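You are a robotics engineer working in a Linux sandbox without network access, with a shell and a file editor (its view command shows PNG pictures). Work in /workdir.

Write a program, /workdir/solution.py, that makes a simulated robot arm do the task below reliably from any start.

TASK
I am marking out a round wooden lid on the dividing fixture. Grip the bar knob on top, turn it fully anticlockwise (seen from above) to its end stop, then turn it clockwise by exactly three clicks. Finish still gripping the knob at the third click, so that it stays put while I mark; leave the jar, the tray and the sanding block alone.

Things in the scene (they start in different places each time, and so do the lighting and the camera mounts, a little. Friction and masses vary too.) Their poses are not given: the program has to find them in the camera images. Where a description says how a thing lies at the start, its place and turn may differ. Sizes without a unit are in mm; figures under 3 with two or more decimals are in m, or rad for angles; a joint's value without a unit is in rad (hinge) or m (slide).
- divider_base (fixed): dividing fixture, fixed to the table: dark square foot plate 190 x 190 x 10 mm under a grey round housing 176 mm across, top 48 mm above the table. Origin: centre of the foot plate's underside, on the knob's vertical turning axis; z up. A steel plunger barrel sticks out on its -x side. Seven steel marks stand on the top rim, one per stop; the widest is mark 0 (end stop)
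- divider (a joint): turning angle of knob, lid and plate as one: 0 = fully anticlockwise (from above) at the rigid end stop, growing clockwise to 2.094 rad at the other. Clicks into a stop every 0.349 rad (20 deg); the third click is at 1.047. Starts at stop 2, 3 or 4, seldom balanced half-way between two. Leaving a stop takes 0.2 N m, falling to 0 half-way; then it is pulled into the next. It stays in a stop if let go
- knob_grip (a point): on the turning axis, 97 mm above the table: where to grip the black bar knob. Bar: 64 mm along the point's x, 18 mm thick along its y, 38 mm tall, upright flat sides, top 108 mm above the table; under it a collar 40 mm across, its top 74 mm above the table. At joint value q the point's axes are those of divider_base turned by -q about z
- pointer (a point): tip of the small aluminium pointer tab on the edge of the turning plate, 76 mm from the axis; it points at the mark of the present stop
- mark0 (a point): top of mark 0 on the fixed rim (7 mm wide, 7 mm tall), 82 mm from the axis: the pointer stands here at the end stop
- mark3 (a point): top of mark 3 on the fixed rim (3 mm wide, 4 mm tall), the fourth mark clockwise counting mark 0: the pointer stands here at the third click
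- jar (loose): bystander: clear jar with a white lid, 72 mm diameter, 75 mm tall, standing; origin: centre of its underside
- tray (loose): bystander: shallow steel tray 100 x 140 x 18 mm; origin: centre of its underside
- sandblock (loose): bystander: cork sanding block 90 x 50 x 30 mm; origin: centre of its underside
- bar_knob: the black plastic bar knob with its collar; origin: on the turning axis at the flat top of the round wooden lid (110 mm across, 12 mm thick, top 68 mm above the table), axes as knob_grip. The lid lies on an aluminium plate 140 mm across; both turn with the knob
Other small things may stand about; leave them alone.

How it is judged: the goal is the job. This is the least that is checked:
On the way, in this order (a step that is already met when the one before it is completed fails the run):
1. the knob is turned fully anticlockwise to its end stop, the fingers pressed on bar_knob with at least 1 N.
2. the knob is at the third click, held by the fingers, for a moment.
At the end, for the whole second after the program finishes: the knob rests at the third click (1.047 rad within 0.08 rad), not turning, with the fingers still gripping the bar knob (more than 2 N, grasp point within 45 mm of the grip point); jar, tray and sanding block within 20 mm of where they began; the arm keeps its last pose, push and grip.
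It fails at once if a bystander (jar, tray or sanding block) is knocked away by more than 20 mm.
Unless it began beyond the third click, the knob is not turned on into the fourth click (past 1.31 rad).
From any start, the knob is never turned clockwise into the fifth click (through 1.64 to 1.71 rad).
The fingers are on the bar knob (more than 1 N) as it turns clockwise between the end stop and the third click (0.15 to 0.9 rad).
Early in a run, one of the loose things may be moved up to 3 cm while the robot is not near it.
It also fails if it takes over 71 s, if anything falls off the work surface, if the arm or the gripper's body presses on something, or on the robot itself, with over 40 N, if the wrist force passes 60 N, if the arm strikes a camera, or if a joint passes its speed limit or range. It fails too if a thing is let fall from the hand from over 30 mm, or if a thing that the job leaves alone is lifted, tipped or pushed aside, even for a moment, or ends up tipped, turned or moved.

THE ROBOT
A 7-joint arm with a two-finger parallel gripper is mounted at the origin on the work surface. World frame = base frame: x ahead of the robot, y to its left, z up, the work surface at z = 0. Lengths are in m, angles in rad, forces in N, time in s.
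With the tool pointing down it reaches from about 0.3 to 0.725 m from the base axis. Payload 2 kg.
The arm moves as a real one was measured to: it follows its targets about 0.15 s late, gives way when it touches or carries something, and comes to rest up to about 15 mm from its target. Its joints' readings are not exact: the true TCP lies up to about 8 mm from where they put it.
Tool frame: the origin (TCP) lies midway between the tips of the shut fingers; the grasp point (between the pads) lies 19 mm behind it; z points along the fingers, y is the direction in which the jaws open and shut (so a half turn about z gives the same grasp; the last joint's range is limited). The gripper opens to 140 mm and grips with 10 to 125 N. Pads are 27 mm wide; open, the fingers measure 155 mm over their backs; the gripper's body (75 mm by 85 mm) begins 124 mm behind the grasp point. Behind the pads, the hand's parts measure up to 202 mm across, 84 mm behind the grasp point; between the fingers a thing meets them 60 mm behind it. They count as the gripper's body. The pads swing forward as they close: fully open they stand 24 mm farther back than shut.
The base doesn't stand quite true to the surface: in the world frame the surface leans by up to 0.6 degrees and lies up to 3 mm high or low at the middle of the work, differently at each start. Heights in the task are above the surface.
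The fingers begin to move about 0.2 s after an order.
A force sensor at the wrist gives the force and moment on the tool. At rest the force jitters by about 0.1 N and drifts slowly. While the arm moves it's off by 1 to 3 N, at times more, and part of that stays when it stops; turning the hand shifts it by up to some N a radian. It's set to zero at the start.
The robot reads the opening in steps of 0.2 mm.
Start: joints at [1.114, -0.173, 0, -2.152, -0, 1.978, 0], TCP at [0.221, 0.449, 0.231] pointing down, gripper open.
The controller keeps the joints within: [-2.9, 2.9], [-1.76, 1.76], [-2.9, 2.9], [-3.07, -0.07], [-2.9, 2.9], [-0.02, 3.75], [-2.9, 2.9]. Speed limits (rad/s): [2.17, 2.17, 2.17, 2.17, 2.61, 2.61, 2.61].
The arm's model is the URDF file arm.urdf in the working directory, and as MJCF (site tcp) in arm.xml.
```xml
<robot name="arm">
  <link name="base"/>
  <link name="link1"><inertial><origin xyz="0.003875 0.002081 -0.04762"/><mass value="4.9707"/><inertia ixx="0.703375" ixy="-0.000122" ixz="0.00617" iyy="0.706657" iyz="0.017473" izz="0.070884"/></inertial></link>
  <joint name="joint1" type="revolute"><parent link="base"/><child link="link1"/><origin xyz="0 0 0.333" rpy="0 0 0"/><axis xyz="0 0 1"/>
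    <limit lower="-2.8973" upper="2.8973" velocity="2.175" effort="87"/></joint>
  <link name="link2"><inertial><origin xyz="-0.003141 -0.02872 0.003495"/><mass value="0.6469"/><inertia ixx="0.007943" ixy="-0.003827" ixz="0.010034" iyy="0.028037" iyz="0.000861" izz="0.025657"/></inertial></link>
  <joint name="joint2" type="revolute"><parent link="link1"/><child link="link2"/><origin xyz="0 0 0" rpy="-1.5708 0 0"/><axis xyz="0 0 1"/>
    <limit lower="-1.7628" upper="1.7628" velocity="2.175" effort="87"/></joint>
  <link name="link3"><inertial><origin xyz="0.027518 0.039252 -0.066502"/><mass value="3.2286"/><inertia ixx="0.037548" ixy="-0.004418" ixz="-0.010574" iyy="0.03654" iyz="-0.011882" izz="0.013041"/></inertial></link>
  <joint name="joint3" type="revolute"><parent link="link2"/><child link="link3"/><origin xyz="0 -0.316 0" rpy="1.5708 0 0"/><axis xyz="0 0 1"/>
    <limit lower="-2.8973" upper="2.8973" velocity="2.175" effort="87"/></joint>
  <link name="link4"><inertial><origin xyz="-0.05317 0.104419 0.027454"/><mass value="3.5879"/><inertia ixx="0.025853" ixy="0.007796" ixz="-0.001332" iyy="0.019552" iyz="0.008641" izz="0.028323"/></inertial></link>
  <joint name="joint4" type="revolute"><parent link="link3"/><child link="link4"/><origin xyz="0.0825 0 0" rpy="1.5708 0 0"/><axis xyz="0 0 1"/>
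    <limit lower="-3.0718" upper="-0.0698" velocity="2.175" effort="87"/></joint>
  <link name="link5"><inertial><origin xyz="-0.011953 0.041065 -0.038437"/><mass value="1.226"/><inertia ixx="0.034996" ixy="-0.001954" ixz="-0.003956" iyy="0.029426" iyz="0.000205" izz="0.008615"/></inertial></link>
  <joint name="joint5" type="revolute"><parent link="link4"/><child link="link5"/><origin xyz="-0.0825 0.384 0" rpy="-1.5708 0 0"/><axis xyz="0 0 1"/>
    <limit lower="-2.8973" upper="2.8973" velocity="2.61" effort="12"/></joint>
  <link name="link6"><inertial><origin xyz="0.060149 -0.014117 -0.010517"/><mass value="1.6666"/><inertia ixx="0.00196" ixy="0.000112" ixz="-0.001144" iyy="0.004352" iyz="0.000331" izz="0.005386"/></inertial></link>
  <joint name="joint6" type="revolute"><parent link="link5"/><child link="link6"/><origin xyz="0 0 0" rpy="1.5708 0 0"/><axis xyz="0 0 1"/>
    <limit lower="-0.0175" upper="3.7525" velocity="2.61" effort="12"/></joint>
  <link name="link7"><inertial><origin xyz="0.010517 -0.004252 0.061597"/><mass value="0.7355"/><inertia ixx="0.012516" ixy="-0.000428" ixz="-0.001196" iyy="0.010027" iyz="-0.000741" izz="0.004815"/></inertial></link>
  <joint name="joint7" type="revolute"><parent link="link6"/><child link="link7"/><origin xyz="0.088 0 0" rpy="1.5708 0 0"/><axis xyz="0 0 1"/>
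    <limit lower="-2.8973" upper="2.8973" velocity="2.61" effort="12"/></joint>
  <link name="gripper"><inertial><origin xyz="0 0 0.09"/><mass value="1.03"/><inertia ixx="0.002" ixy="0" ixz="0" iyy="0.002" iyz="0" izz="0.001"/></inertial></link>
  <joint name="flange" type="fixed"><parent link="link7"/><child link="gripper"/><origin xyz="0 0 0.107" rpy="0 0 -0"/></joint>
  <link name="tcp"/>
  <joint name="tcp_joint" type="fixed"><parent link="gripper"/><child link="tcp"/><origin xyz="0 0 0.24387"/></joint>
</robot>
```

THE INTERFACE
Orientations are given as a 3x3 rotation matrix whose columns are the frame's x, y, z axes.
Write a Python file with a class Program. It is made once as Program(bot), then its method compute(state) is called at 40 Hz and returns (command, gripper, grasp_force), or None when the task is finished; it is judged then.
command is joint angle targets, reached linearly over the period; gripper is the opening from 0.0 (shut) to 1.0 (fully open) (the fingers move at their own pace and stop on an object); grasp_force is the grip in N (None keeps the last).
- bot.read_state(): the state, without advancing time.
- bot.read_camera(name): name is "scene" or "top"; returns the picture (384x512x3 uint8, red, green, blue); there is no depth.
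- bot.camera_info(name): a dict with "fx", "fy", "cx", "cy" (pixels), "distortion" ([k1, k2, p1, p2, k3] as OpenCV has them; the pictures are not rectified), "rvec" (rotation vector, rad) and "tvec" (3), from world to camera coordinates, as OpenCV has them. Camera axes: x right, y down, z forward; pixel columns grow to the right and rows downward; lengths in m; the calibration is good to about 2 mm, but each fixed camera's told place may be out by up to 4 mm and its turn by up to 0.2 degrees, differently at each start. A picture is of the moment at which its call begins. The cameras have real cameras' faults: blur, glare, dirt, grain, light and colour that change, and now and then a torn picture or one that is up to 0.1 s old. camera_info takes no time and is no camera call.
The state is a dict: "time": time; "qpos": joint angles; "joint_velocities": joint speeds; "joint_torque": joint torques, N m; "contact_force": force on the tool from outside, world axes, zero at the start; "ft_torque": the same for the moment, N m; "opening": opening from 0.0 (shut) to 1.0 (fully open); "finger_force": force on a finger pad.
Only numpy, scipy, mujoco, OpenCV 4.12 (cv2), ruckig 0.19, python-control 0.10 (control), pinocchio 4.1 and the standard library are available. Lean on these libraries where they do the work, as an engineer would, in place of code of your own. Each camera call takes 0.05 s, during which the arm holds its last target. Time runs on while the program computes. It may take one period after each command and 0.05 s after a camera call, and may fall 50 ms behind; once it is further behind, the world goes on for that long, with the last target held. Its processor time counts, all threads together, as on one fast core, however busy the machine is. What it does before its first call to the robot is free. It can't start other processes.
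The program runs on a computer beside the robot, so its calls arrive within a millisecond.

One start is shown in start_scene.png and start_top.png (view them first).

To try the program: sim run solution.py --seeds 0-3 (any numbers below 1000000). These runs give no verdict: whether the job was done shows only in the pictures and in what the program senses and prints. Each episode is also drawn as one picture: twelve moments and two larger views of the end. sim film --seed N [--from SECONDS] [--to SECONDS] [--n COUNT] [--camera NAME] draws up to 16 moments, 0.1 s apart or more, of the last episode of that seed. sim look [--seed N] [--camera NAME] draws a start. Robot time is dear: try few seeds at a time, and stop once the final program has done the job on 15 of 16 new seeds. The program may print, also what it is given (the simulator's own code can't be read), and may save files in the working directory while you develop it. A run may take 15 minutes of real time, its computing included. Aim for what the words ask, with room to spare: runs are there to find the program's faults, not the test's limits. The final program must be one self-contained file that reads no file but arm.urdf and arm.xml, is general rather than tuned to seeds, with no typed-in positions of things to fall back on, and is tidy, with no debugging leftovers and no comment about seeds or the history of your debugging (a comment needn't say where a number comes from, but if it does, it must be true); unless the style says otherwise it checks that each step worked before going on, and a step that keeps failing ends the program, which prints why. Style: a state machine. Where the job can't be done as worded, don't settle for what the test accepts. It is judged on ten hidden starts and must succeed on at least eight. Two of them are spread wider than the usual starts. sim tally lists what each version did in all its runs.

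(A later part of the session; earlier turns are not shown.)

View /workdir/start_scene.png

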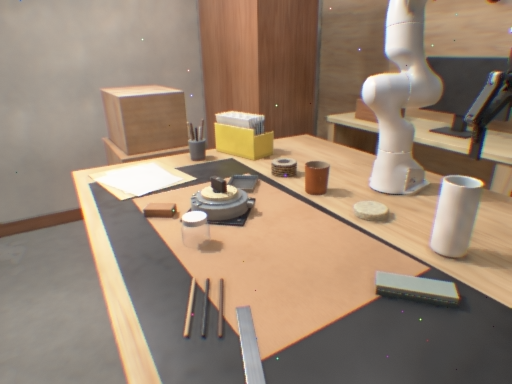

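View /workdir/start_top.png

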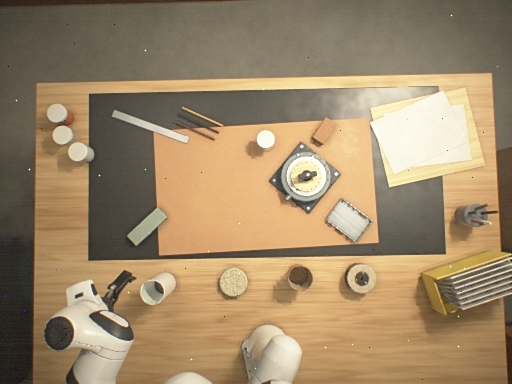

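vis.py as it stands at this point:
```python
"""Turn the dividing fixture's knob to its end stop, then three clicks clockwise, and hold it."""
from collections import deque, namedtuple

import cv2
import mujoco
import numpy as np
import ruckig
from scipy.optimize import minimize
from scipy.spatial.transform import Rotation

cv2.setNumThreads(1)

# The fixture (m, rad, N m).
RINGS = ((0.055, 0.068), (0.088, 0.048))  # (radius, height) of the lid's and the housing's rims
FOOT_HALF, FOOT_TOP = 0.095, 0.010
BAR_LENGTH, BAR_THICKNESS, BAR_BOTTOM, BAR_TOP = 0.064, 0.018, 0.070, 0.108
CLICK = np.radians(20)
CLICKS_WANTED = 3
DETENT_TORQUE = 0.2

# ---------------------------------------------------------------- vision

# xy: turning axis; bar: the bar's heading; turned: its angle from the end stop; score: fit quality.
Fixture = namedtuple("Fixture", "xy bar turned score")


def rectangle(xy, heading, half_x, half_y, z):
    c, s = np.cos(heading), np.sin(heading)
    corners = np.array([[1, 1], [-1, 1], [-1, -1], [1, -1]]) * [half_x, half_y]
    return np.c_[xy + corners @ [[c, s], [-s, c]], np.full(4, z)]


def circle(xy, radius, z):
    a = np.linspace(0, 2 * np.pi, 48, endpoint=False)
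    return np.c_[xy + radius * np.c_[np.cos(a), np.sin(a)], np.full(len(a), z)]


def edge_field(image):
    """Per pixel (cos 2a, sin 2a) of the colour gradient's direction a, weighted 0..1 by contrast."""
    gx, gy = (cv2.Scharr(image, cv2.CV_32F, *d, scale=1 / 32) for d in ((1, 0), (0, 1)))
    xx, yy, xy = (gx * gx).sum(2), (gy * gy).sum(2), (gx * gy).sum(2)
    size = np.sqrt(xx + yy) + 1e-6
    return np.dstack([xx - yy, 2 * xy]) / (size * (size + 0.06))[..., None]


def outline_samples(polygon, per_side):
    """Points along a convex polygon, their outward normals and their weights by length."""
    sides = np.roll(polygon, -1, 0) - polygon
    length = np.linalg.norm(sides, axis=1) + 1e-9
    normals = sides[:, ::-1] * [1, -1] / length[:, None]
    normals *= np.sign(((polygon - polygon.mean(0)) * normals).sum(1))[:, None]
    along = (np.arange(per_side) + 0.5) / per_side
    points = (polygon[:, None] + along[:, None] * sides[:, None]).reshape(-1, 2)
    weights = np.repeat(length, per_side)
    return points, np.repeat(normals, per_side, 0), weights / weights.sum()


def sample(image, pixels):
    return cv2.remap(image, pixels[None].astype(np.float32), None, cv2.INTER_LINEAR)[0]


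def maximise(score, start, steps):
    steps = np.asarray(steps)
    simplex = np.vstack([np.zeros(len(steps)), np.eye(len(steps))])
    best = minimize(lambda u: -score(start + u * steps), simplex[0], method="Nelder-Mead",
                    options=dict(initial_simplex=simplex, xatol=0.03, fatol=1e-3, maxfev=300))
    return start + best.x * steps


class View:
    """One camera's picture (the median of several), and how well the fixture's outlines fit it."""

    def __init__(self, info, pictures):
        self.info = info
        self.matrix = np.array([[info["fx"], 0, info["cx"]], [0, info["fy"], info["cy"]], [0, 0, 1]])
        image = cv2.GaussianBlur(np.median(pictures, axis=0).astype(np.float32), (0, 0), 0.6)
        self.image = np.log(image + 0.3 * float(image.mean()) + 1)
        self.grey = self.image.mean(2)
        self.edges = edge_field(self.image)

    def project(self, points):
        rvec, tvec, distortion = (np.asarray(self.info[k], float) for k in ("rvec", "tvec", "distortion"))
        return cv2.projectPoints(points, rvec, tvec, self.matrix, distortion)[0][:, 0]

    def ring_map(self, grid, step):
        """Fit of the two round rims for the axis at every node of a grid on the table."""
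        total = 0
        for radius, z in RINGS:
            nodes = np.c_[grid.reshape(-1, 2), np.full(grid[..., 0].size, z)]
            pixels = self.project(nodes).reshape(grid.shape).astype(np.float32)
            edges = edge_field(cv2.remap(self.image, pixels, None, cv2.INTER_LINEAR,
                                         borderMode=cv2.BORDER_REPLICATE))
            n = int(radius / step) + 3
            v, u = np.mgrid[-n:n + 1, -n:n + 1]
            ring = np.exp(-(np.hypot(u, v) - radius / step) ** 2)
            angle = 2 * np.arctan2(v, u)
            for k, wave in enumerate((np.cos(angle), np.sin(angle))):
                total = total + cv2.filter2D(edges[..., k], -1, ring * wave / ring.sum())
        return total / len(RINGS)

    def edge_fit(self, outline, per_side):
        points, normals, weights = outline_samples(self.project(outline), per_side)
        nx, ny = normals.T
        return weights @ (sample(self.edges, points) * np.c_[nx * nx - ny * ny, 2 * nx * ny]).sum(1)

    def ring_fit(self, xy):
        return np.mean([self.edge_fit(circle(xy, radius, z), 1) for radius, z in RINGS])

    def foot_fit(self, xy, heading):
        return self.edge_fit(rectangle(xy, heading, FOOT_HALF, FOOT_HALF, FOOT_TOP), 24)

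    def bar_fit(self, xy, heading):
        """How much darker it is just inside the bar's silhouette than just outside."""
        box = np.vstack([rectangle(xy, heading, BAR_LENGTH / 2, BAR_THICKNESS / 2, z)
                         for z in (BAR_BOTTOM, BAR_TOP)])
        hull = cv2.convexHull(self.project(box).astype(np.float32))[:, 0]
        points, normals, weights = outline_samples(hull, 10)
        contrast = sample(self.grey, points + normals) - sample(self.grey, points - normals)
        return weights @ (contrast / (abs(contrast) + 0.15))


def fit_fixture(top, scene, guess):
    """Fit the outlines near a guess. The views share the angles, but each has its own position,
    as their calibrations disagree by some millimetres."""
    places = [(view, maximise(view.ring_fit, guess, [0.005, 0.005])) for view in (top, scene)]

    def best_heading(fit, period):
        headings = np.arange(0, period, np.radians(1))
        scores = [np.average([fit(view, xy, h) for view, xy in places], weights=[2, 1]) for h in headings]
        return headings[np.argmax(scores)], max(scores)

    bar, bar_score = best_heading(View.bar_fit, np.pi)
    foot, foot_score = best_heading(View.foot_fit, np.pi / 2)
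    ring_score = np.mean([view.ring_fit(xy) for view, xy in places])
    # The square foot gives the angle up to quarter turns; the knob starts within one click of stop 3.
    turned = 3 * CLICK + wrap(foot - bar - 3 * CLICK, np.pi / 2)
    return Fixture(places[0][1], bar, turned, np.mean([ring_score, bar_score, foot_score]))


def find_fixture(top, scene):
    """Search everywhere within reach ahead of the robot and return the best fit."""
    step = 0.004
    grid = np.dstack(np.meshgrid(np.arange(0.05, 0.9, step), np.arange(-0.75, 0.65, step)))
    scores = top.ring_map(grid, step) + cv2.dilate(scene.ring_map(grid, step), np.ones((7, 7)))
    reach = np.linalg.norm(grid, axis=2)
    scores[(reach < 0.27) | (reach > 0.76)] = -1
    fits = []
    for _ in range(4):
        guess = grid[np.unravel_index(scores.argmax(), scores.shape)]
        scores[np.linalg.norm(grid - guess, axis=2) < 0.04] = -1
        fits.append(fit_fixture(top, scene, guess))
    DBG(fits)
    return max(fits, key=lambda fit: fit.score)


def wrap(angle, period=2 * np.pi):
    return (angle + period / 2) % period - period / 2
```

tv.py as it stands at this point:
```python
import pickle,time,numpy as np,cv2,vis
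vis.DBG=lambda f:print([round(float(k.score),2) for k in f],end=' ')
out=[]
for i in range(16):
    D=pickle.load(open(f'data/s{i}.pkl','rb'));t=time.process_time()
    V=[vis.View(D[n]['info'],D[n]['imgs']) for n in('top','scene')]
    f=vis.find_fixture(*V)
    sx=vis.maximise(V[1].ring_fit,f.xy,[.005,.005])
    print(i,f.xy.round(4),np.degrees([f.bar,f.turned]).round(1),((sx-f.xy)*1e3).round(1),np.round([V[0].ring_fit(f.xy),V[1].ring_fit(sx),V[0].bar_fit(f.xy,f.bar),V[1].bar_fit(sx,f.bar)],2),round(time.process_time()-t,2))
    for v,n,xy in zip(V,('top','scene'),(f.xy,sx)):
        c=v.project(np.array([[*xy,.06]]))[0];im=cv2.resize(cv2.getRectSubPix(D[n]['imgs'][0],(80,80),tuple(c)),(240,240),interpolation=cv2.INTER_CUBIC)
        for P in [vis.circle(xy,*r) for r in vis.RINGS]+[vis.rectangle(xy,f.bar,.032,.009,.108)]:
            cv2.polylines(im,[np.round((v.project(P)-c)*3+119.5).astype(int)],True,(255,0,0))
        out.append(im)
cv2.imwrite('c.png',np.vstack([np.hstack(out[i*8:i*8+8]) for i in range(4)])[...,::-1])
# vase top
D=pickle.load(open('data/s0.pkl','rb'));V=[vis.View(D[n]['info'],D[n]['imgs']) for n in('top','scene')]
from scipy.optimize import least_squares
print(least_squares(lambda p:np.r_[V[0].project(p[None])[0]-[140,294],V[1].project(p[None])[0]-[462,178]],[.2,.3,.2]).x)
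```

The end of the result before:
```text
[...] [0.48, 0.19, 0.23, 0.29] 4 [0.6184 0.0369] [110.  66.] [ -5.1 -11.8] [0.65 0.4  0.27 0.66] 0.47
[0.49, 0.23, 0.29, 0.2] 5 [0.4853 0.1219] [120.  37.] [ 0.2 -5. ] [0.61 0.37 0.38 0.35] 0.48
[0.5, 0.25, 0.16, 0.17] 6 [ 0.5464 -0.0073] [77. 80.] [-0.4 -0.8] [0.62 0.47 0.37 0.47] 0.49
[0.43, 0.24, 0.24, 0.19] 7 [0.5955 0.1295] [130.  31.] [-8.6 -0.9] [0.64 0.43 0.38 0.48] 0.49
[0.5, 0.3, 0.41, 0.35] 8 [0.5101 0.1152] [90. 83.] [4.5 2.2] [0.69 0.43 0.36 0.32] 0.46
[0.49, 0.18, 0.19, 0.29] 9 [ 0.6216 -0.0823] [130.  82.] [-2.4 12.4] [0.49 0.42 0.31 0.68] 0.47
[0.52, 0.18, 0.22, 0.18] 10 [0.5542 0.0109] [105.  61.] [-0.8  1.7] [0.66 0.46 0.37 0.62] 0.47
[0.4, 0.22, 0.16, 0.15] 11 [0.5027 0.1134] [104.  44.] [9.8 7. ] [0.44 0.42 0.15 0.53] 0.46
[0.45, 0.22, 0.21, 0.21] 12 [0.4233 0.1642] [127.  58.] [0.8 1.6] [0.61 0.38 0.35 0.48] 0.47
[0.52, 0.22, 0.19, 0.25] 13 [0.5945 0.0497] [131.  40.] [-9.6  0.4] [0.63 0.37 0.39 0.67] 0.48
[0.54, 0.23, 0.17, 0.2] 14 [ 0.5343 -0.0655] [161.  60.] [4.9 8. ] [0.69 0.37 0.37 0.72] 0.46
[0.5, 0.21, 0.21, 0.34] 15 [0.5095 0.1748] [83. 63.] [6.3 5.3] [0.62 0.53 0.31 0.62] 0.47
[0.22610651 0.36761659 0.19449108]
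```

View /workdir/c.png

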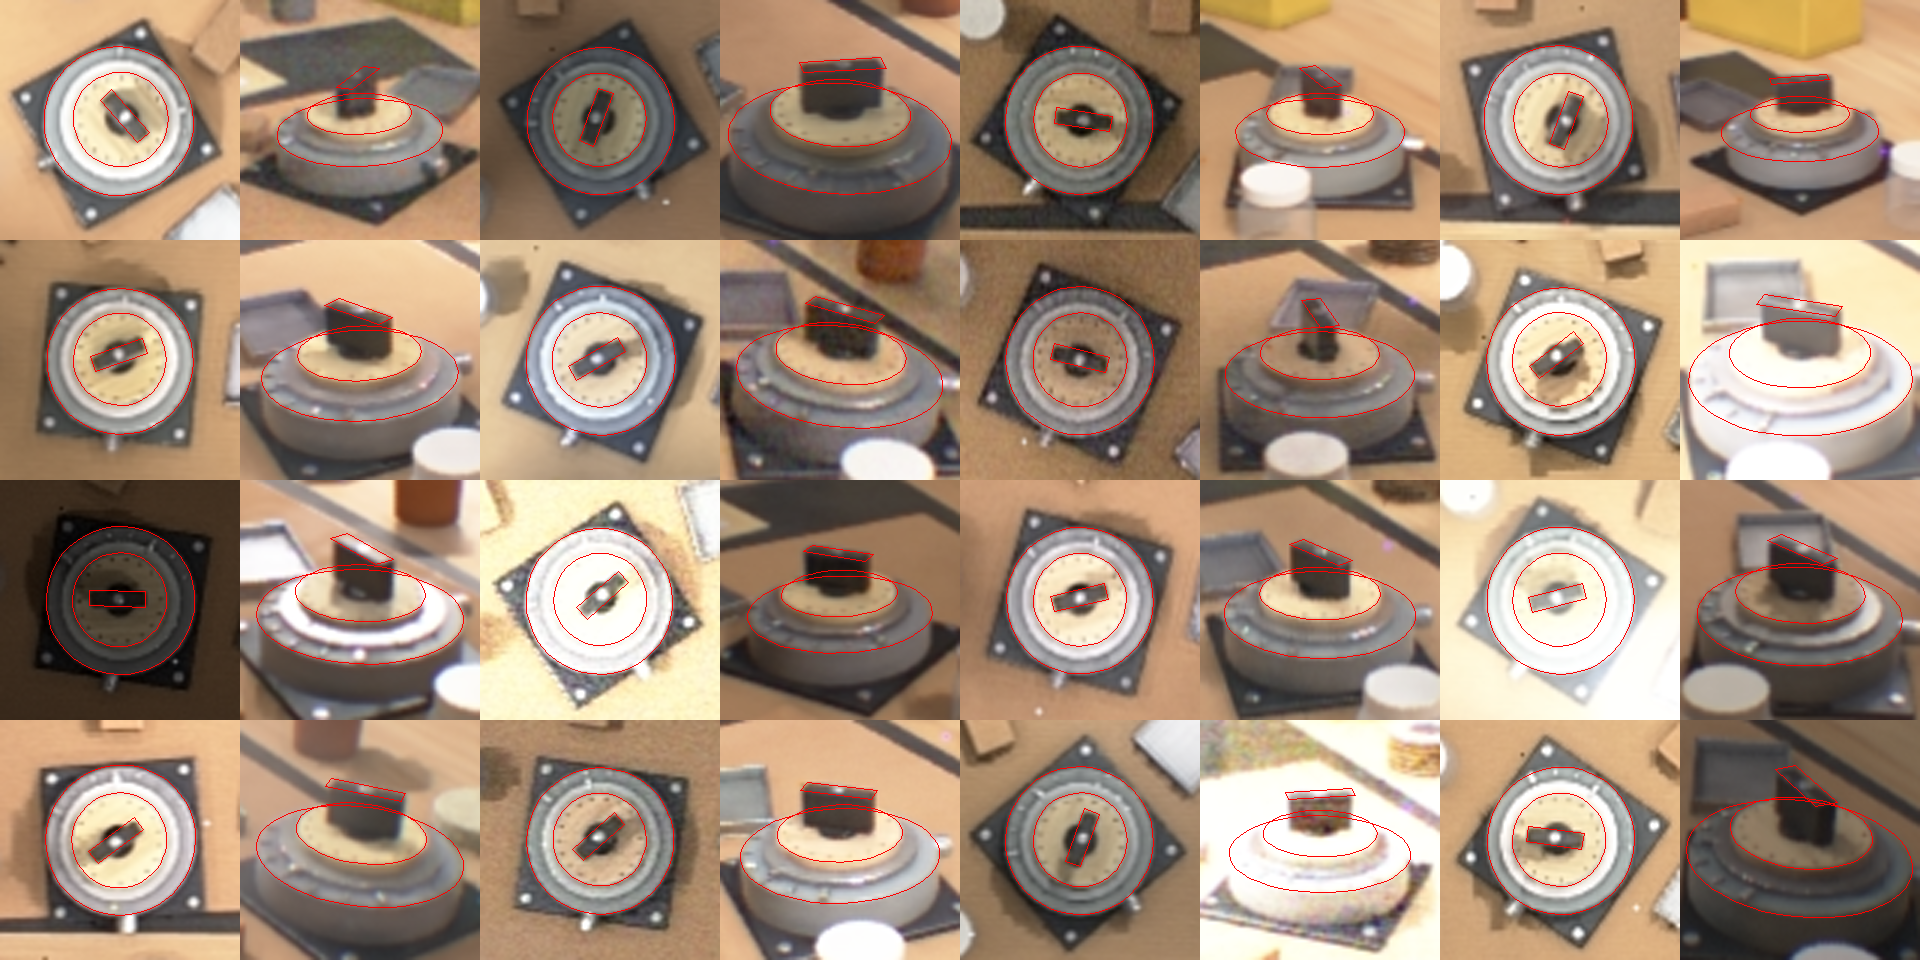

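```bash
cd /workdir; python3 - <<'E'
s=open('vis.py').read()
s=s.replace('''        return weights @ (contrast / (abs(contrast) + 0.15))''','''        return weights @ (contrast / (abs(contrast) + 0.4))''')
s=s.replace('''    bar, bar_score = best_heading(View.bar_fit, np.pi)
    foot, foot_score = best_heading(View.foot_fit, np.pi / 2)
    ring_score = np.mean([view.ring_fit(xy) for view, xy in places])
''','''    axis = places[0][1]
    ring_score = np.mean([view.ring_fit(xy) for view, xy in places])
    foot, foot_score = best_heading(View.foot_fit, np.pi / 2)
    bar, bar_score = best_heading(View.bar_fit, np.pi)
    bar = maximise(lambda p: 2 * top.bar_fit(p[1:3], p[0]) + scene.bar_fit(p[3:5], p[0]),
                   np.r_[bar, axis, places[1][1]], [0.1] + [0.002] * 4)[0]
''').replace("Fixture(places[0][1], bar","Fixture(axis, bar")
open('vis.py','w').write(s)
E
sed -i 's/round(float(k.score),2) for/(round(float(k.score),2),int(1e3*np.linalg.norm(k.xy-f[0].xy))) for/' tv.py; python3 tv.py
cat > mot.py <<'E'


# ---------------------------------------------------------------- arm

DT = 1 / 40
ARM_LAG = 0.15
FULL_OPENING = 0.140


class Kinematics:
    """Poses are (x, y, z, heading) of the TCP, pointing down; the heading is that of the tool's x."""

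    def __init__(self):
        self.model = mujoco.MjModel.from_xml_path("arm.xml")
        self.data = mujoco.MjData(self.model)
        self.site = self.model.site("tcp").id

    def forward(self, q):
        self.data.qpos[:] = q
        mujoco.mj_kinematics(self.model, self.data)
        return self.data.site_xpos[self.site].copy(), self.data.site_xmat[self.site].reshape(3, 3).copy()

    def pose(self, q):
        position, axes = self.forward(q)
        rough = q[0] + q[2] - q[6]
        return np.r_[position, rough + wrap(np.arctan2(axes[1, 0], axes[0, 0]) - rough)]

    def inverse(self, pose, q):
        c, s = np.cos(pose[3]), np.sin(pose[3])
        wanted = np.array([[c, s, 0], [s, -c, 0], [0, 0, -1]])
        jacobian = np.zeros((7, 7))
        jacobian[6, 2] = 1  # the spare freedom is spent on keeping joint 3 at zero
        low, high = self.model.jnt_range.T
        for _ in range(10):
            position, axes = self.forward(q)
            error = np.r_[pose[:3] - position, Rotation.from_matrix(wanted @ axes.T).as_rotvec(), -q[2]]
            if np.linalg.norm(error) < 1e-5:
                break
            mujoco.mj_comPos(self.model, self.data)
            mujoco.mj_jacSite(self.model, self.data, jacobian[:3], jacobian[3:6], self.site)
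            change = np.linalg.solve(jacobian.T @ jacobian + 1e-4 * np.eye(7), jacobian.T @ error)
            q = np.clip(q + change, low + 0.05, high - 0.05)
        return q


# ---------------------------------------------------------------- task

TRAVEL_HEIGHT = 0.30
HOVER_HEIGHT = BAR_TOP + 0.025
GRIP_DEPTH = 0.027  # of the fingertips below the bar's top, which leaves them 7 mm over the collar
PROBE_OPENING = 0.010  # narrower than the bar, so that the fingertips land on it
STRADDLE_OPENING = 0.070
GRIP_FORCE = 60.0
TURN_SPEED = 0.25
STOP_TORQUE = 3 * DETENT_TORQUE
MIN_FIT_SCORE = 0.30
MAX_TRIES = 3
TIME_LIMIT = 69.0


class Program:
    def __init__(self, bot):
        self.kin = Kinematics()
        self.bot = bot
        state = bot.read_state()
        self.q = np.array(state["qpos"])
        self.target = self.kin.pose(self.q)
        self.trim = np.zeros(7)
        self.sent = deque([self.q], maxlen=7)
        self.wrenches = deque(maxlen=12)
        self.zero = np.zeros(6)
        self.opening, self.squeeze = FULL_OPENING, 10.0
        self.name='s'
        self.steps = self.run()

    def compute(self, state):
        self.state = state
        self.pose = self.kin.pose(state["qpos"])
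        self.wrenches.append(np.r_[state["contact_force"], state["ft_torque"]])
        self.wrench = np.mean(list(self.wrenches)[-2:], 0) - self.zero
        LOG(self)
        try: next(self.steps)
        except StopIteration:
            SAVE(self); return None
        self.q = self.kin.inverse(self.target, self.q)
        self.sent.append(self.q)
        return self.q + self.trim, self.opening / FULL_OPENING, self.squeeze

    def move(self, goal, speed=0.3):
        plan, path = ruckig.InputParameter(4), ruckig.Trajectory(4)
        plan.current_position, plan.target_position = list(self.target), list(goal)
        limit = np.array([speed, speed, speed, 1.0])
        plan.max_velocity, plan.max_acceleration, plan.max_jerk = list(limit), list(2.5 * limit), list(12 * limit)
        ruckig.Ruckig(4).calculate(plan, path)
        for t in np.arange(DT, path.duration + DT, DT):
            self.target = np.array(path.at_time(min(t, path.duration))[0])
            yield

    def wait(self, t):
        for _ in range(round(t / DT)): yield

    def settle(self, t):
        for _ in range(round(t / DT)):
            self.trim += 2.0 * DT * (self.sent[0] - self.state["qpos"])
            yield

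    def comply(self):
        f = self.wrench[:3]
        f = f - np.clip(f, -1.5, 1.5)
        self.target[:3] += np.clip(0.001 * f, -0.015, 0.015) * DT

    def run(self):
        views = [View(self.bot.camera_info(n), [self.bot.read_camera(n) for _ in range(5)]) for n in ("top", "scene")]
        f = find_fixture(*views); print(f)
        yield
        mid = np.arctan2(f.xy[1], f.xy[0]) - 0.5
        h = mid + wrap(f.bar - mid, np.pi)
        self.name='move'
        yield from self.move([*self.target[:2], TRAVEL_HEIGHT, self.target[3]])
        yield from self.move([*f.xy, TRAVEL_HEIGHT-.04, h])
        self.opening = PROBE_OPENING
        yield from self.move([*f.xy, HOVER_HEIGHT+.01, h],.2)
        self.name='settle'
        yield from self.settle(2)
        yield from self.wait(.4)
        self.zero = np.mean(self.wrenches, 0)
        self.name='touch'
        while self.wrench[2] < 5 and self.pose[2] > BAR_TOP - .018:
            self.target[2] -= .015 * DT
            yield
        top = self.pose[2]; print('top', top)
        self.name='straddle'
        yield from self.move([*f.xy, top + .012, h], .1)
        self.opening = STRADDLE_OPENING
        yield from self.wait(.8)
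        yield from self.move([*f.xy, top - GRIP_DEPTH, h], .05)
        yield from self.settle(1.2)
        yield from self.wait(.4)
        self.zero = np.mean(self.wrenches, 0)
        self.name='grip'
        for _ in self.wait(3):
            self.opening = max(0, self.opening - .035 * DT)
            self.comply(); yield
        self.squeeze = GRIP_FORCE
        for _ in self.wait(1):
            self.comply(); yield
        self.name='rewind'
        while self.wrench[5] > -STOP_TORQUE and self.target[3] < h + f.turned + .35:
            self.target[3] += TURN_SPEED * DT
            self.comply(); yield
        stop = self.pose[3]; print('stop', stop - h)
        yield from self.wait(.5)
        self.name='count'
        while self.target[3] > stop - 3 * CLICK:
            self.target[3] -= TURN_SPEED * DT
            self.comply(); yield
        self.name='hold'
        yield from self.wait(1.5)
E
cat > dbg.py <<'E'

_L=[]
def DBG(f): pass
def LOG(s): _L.append((s.name,np.r_[s.state['time'],s.target,s.pose,s.wrench,s.state['opening']*140,s.state['finger_force'],s.state['qpos']-s.q,s.trim]))
def SAVE(s):
    import pickle
    k=int(abs(_L[-1][1][5])*1e8); pickle.dump(_L,open(f'data/{k}.log','wb')); print('KEY',k)
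E
cat > run.sh <<'E'
sim run $1 --seeds $2 | awk '/^seed/{s=$2+0} /KEY/{system("mv data/"$2".log data/s"s".log");next} {print}'
E
cat > plot.py <<'E'
import sys,pickle,numpy as np,cv2
def panel(x,Y,title,marks=()):
    W,H=900,210;im=np.full((H,W,3),255,'u1');Y=Y.reshape(len(x),-1);lo,hi=Y.min(),Y.max()+1e-9
    fx=lambda v:50+(v-x.min())/np.ptp(x)*(W-60);fy=lambda v:H-18-(v-lo)/(hi-lo)*(H-36)
    for v in list(np.linspace(lo,hi,5))+[0]:
        cv2.line(im,(50,int(fy(v))),(W,int(fy(v))),(220 if v else 120,)*3);cv2.putText(im,f'{v:.3g}',(0,int(fy(v))+3),0,.35,(0,0,0))
    for v in np.linspace(x.min(),x.max(),12):cv2.putText(im,f'{v:.2f}',(int(fx(v))-14,H-3),0,.35,(0,0,0))
    for m in marks:cv2.line(im,(int(fx(m)),0),(int(fx(m)),H),(200,)*3)
    for y,c in zip(Y.T,[(0,0,255),(0,150,0),(255,0,0),(0,0,0),(200,0,200),(200,200,0),(0,150,255)]):cv2.polylines(im,[np.c_[fx(x),fy(y)].astype('i4')],False,c,1,cv2.LINE_AA)
    cv2.putText(im,title,(60,12),0,.45,(0,0,0));return im
cols=[]
for s in sys.argv[1:]:
    L=pickle.load(open(f'data/s{s}.log','rb'));n=np.array([l[0] for l in L]);A=np.array([l[1] for l in L]);t=A[:,0];m=t[1:][n[1:]!=n[:-1]]
    k=np.isin(n,['rewind','count','hold','seat'])
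    cols.append(np.vstack([panel(t,np.clip((A[:,5:8]-A[:,1:4])*1e3,-15,15),f'{s} pose-target mm',m),panel(t,np.clip((A[:,5:8]-A[-1,5:8])*1e3,-15,15),'pose mm',m),panel(t,A[:,9:12],'F',m),panel(t,A[:,12:15],'T',m),panel(t,A[:,15:17],'open, ff',m),panel(t,np.clip(A[:,17:24],-.06,.06),'q err',m),panel(A[k,8]-A[-1,8],A[k,14],'Tz vs yaw')]))
cv2.imwrite('p.png',np.hstack(cols))
E
cat vis.py mot.py dbg.py > exp.py; sh run.sh exp.py 0-1; python3 plot.py 0 1
```

View /workdir/p.png

```text
[(0.44, 0), (0.22, 36), (0.24, 16), (0.16, 187)] 0 [ 0.576 -0.177] [39.8 78.2] [-9.9 -5.2] [0.61 0.38 0.22 0.31] 0.59
[(0.48, 0), (0.21, 31), (0.17, 34), (0.18, 537)] 1 [0.5417 0.1497] [159.2  51.8] [ 9.1 -3.5] [0.69 0.41 0.27 0.42] 0.54
[(0.47, 0), (0.21, 33), (0.23, 34), (0.19, 33)] 2 [ 0.448  -0.0993] [83.1 62.9] [ 3.7 16.9] [0.79 0.39 0.27 0.41] 0.55
[(0.42, 0), (0.25, 32), (0.22, 33), (0.16, 194)] 3 [ 0.4378 -0.2158] [155.5  38.5] [12.8 16.4] [0.63 0.32 0.2  0.39] 0.55
[(0.43, 0), (0.19, 33), (0.21, 33), (0.27, 16)] 4 [0.6184 0.0369] [110.4  65.6] [ -5.1 -11.8] [0.65 0.4  0.16 0.44] 0.59
[(0.45, 0), (0.22, 33), (0.24, 34), (0.17, 505)] 5 [0.4853 0.1219] [116.9  40.1] [ 0.2 -5. ] [0.61 0.37 0.25 0.24] 0.54
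[(0.45, 0), (0.22, 27), (0.15, 33), (0.15, 431)] 6 [ 0.5464 -0.0073] [77.2 79.8] [-0.4 -0.8] [0.62 0.47 0.25 0.29] 0.53
[(0.39, 0), (0.22, 36), (0.22, 36), (0.17, 572)] 7 [0.5955 0.1295] [122.  39.] [-8.6 -0.9] [0.64 0.43 0.25 0.32] 0.55
[(0.47, 0), (0.26, 32), (0.39, 0), (0.31, 12)] 8 [0.5101 0.1152] [91.4 81.6] [4.5 2.2] [0.69 0.43 0.27 0.22] 0.55
[(0.44, 0), (0.17, 34), (0.17, 444), (0.25, 34)] 9 [ 0.6216 -0.0823] [124.6  87.4] [-2.4 12.4] [0.49 0.42 0.16 0.47] 0.58
[(0.47, 0), (0.18, 32), (0.19, 454), (0.18, 33)] 10 [0.5542 0.0109] [105.1  60.9] [-0.8  1.7] [0.66 0.46 0.26 0.4 ] 0.57
[(0.37, 0), (0.21, 35), (0.14, 32), (0.15, 33)] 11 [0.5027 0.1134] [101.4  46.6] [9.8 7. ] [0.44 0.42 0.07 0.35] 0.55
[(0.41, 0), (0.19, 493), (0.19, 30), (0.2, 34)] 12 [0.4233 0.1642] [127.  58.] [0.8 1.6] [0.61 0.38 0.22 0.29] 0.57
[(0.46, 0), (0.2, 34), (0.17, 504), (0.23, 32)] 13 [0.5945 0.0497] [129.6  41.4] [-9.6  0.4] [0.63 0.37 0.27 0.45] 0.51
[(0.49, 0), (0.22, 33), (0.16, 44), (0.18, 33)] 14 [ 0.5343 -0.0655] [159.6  61.4] [4.9 8. ] [0.69 0.37 0.25 0.5 ] 0.51
[(0.45, 0), (0.2, 31), (0.19, 30), (0.3, 16)] 15 [0.5095 0.1748] [84.3 61.7] [6.3 5.3] [0.62 0.53 0.2  0.38] 0.55
[0.22610651 0.36761659 0.19449108]
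seed 0: ran (33.01 s, 0.51 s of it while the program computed)
  peaks (forces smoothed over 0.04 s; joint_speed as a share of its limit): {'wrist_N': 7.81, 'joint_speed': 0.37}
  printed:
    Fixture(xy=array([ 0.57598809, -0.17703072]), bar=np.float64(0.6954020455348582), turned=np.float64(1.3640864718184507), score=np.float64(0.44016076254081066))
    top 0.1129063658197553
    stop 1.3826622861804652
seed 1: ran (30.56 s, 0.46 s of it while the program computed)
  peaks (forces smoothed over 0.04 s; joint_speed as a share of its limit): {'wrist_N': 11.19, 'joint_speed': 0.26}
  printed:
    Fixture(xy=array([0.5416734 , 0.14972508]), bar=np.float64(2.778268235210029), turned=np.float64(0.9043764864980066), score=np.float64(0.4781602700877301))
    top 0.11100659343745733
    stop 0.8974467937452885
seed 0 drawn, picture: /workdir/pics/film_18_0.png
seed 1 drawn, picture: /workdir/pics/film_18_1.png
2 run
```

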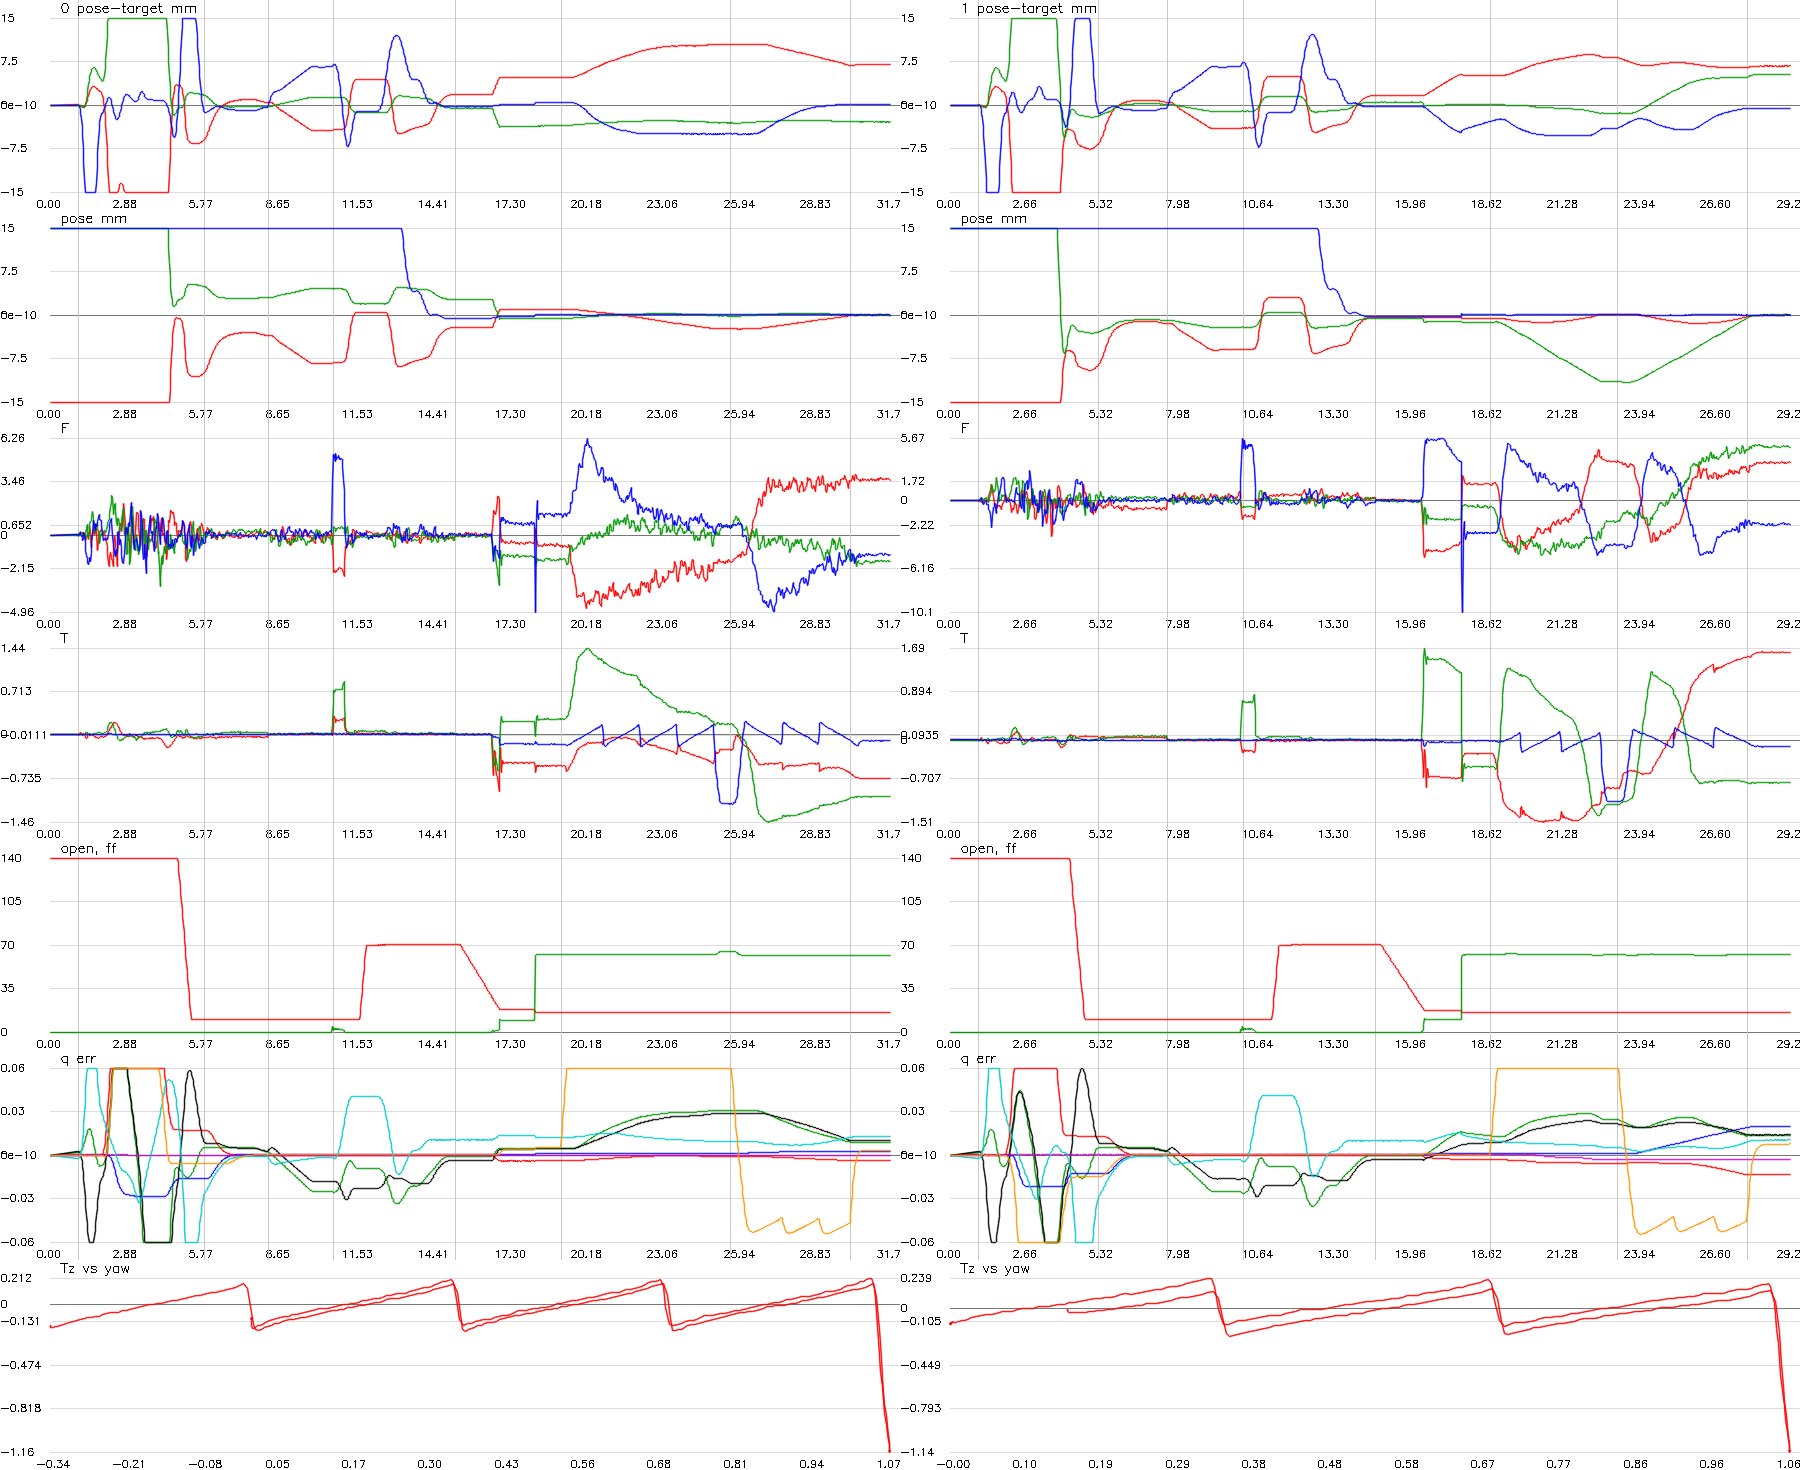

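View /workdir/pics/film_18_1.png

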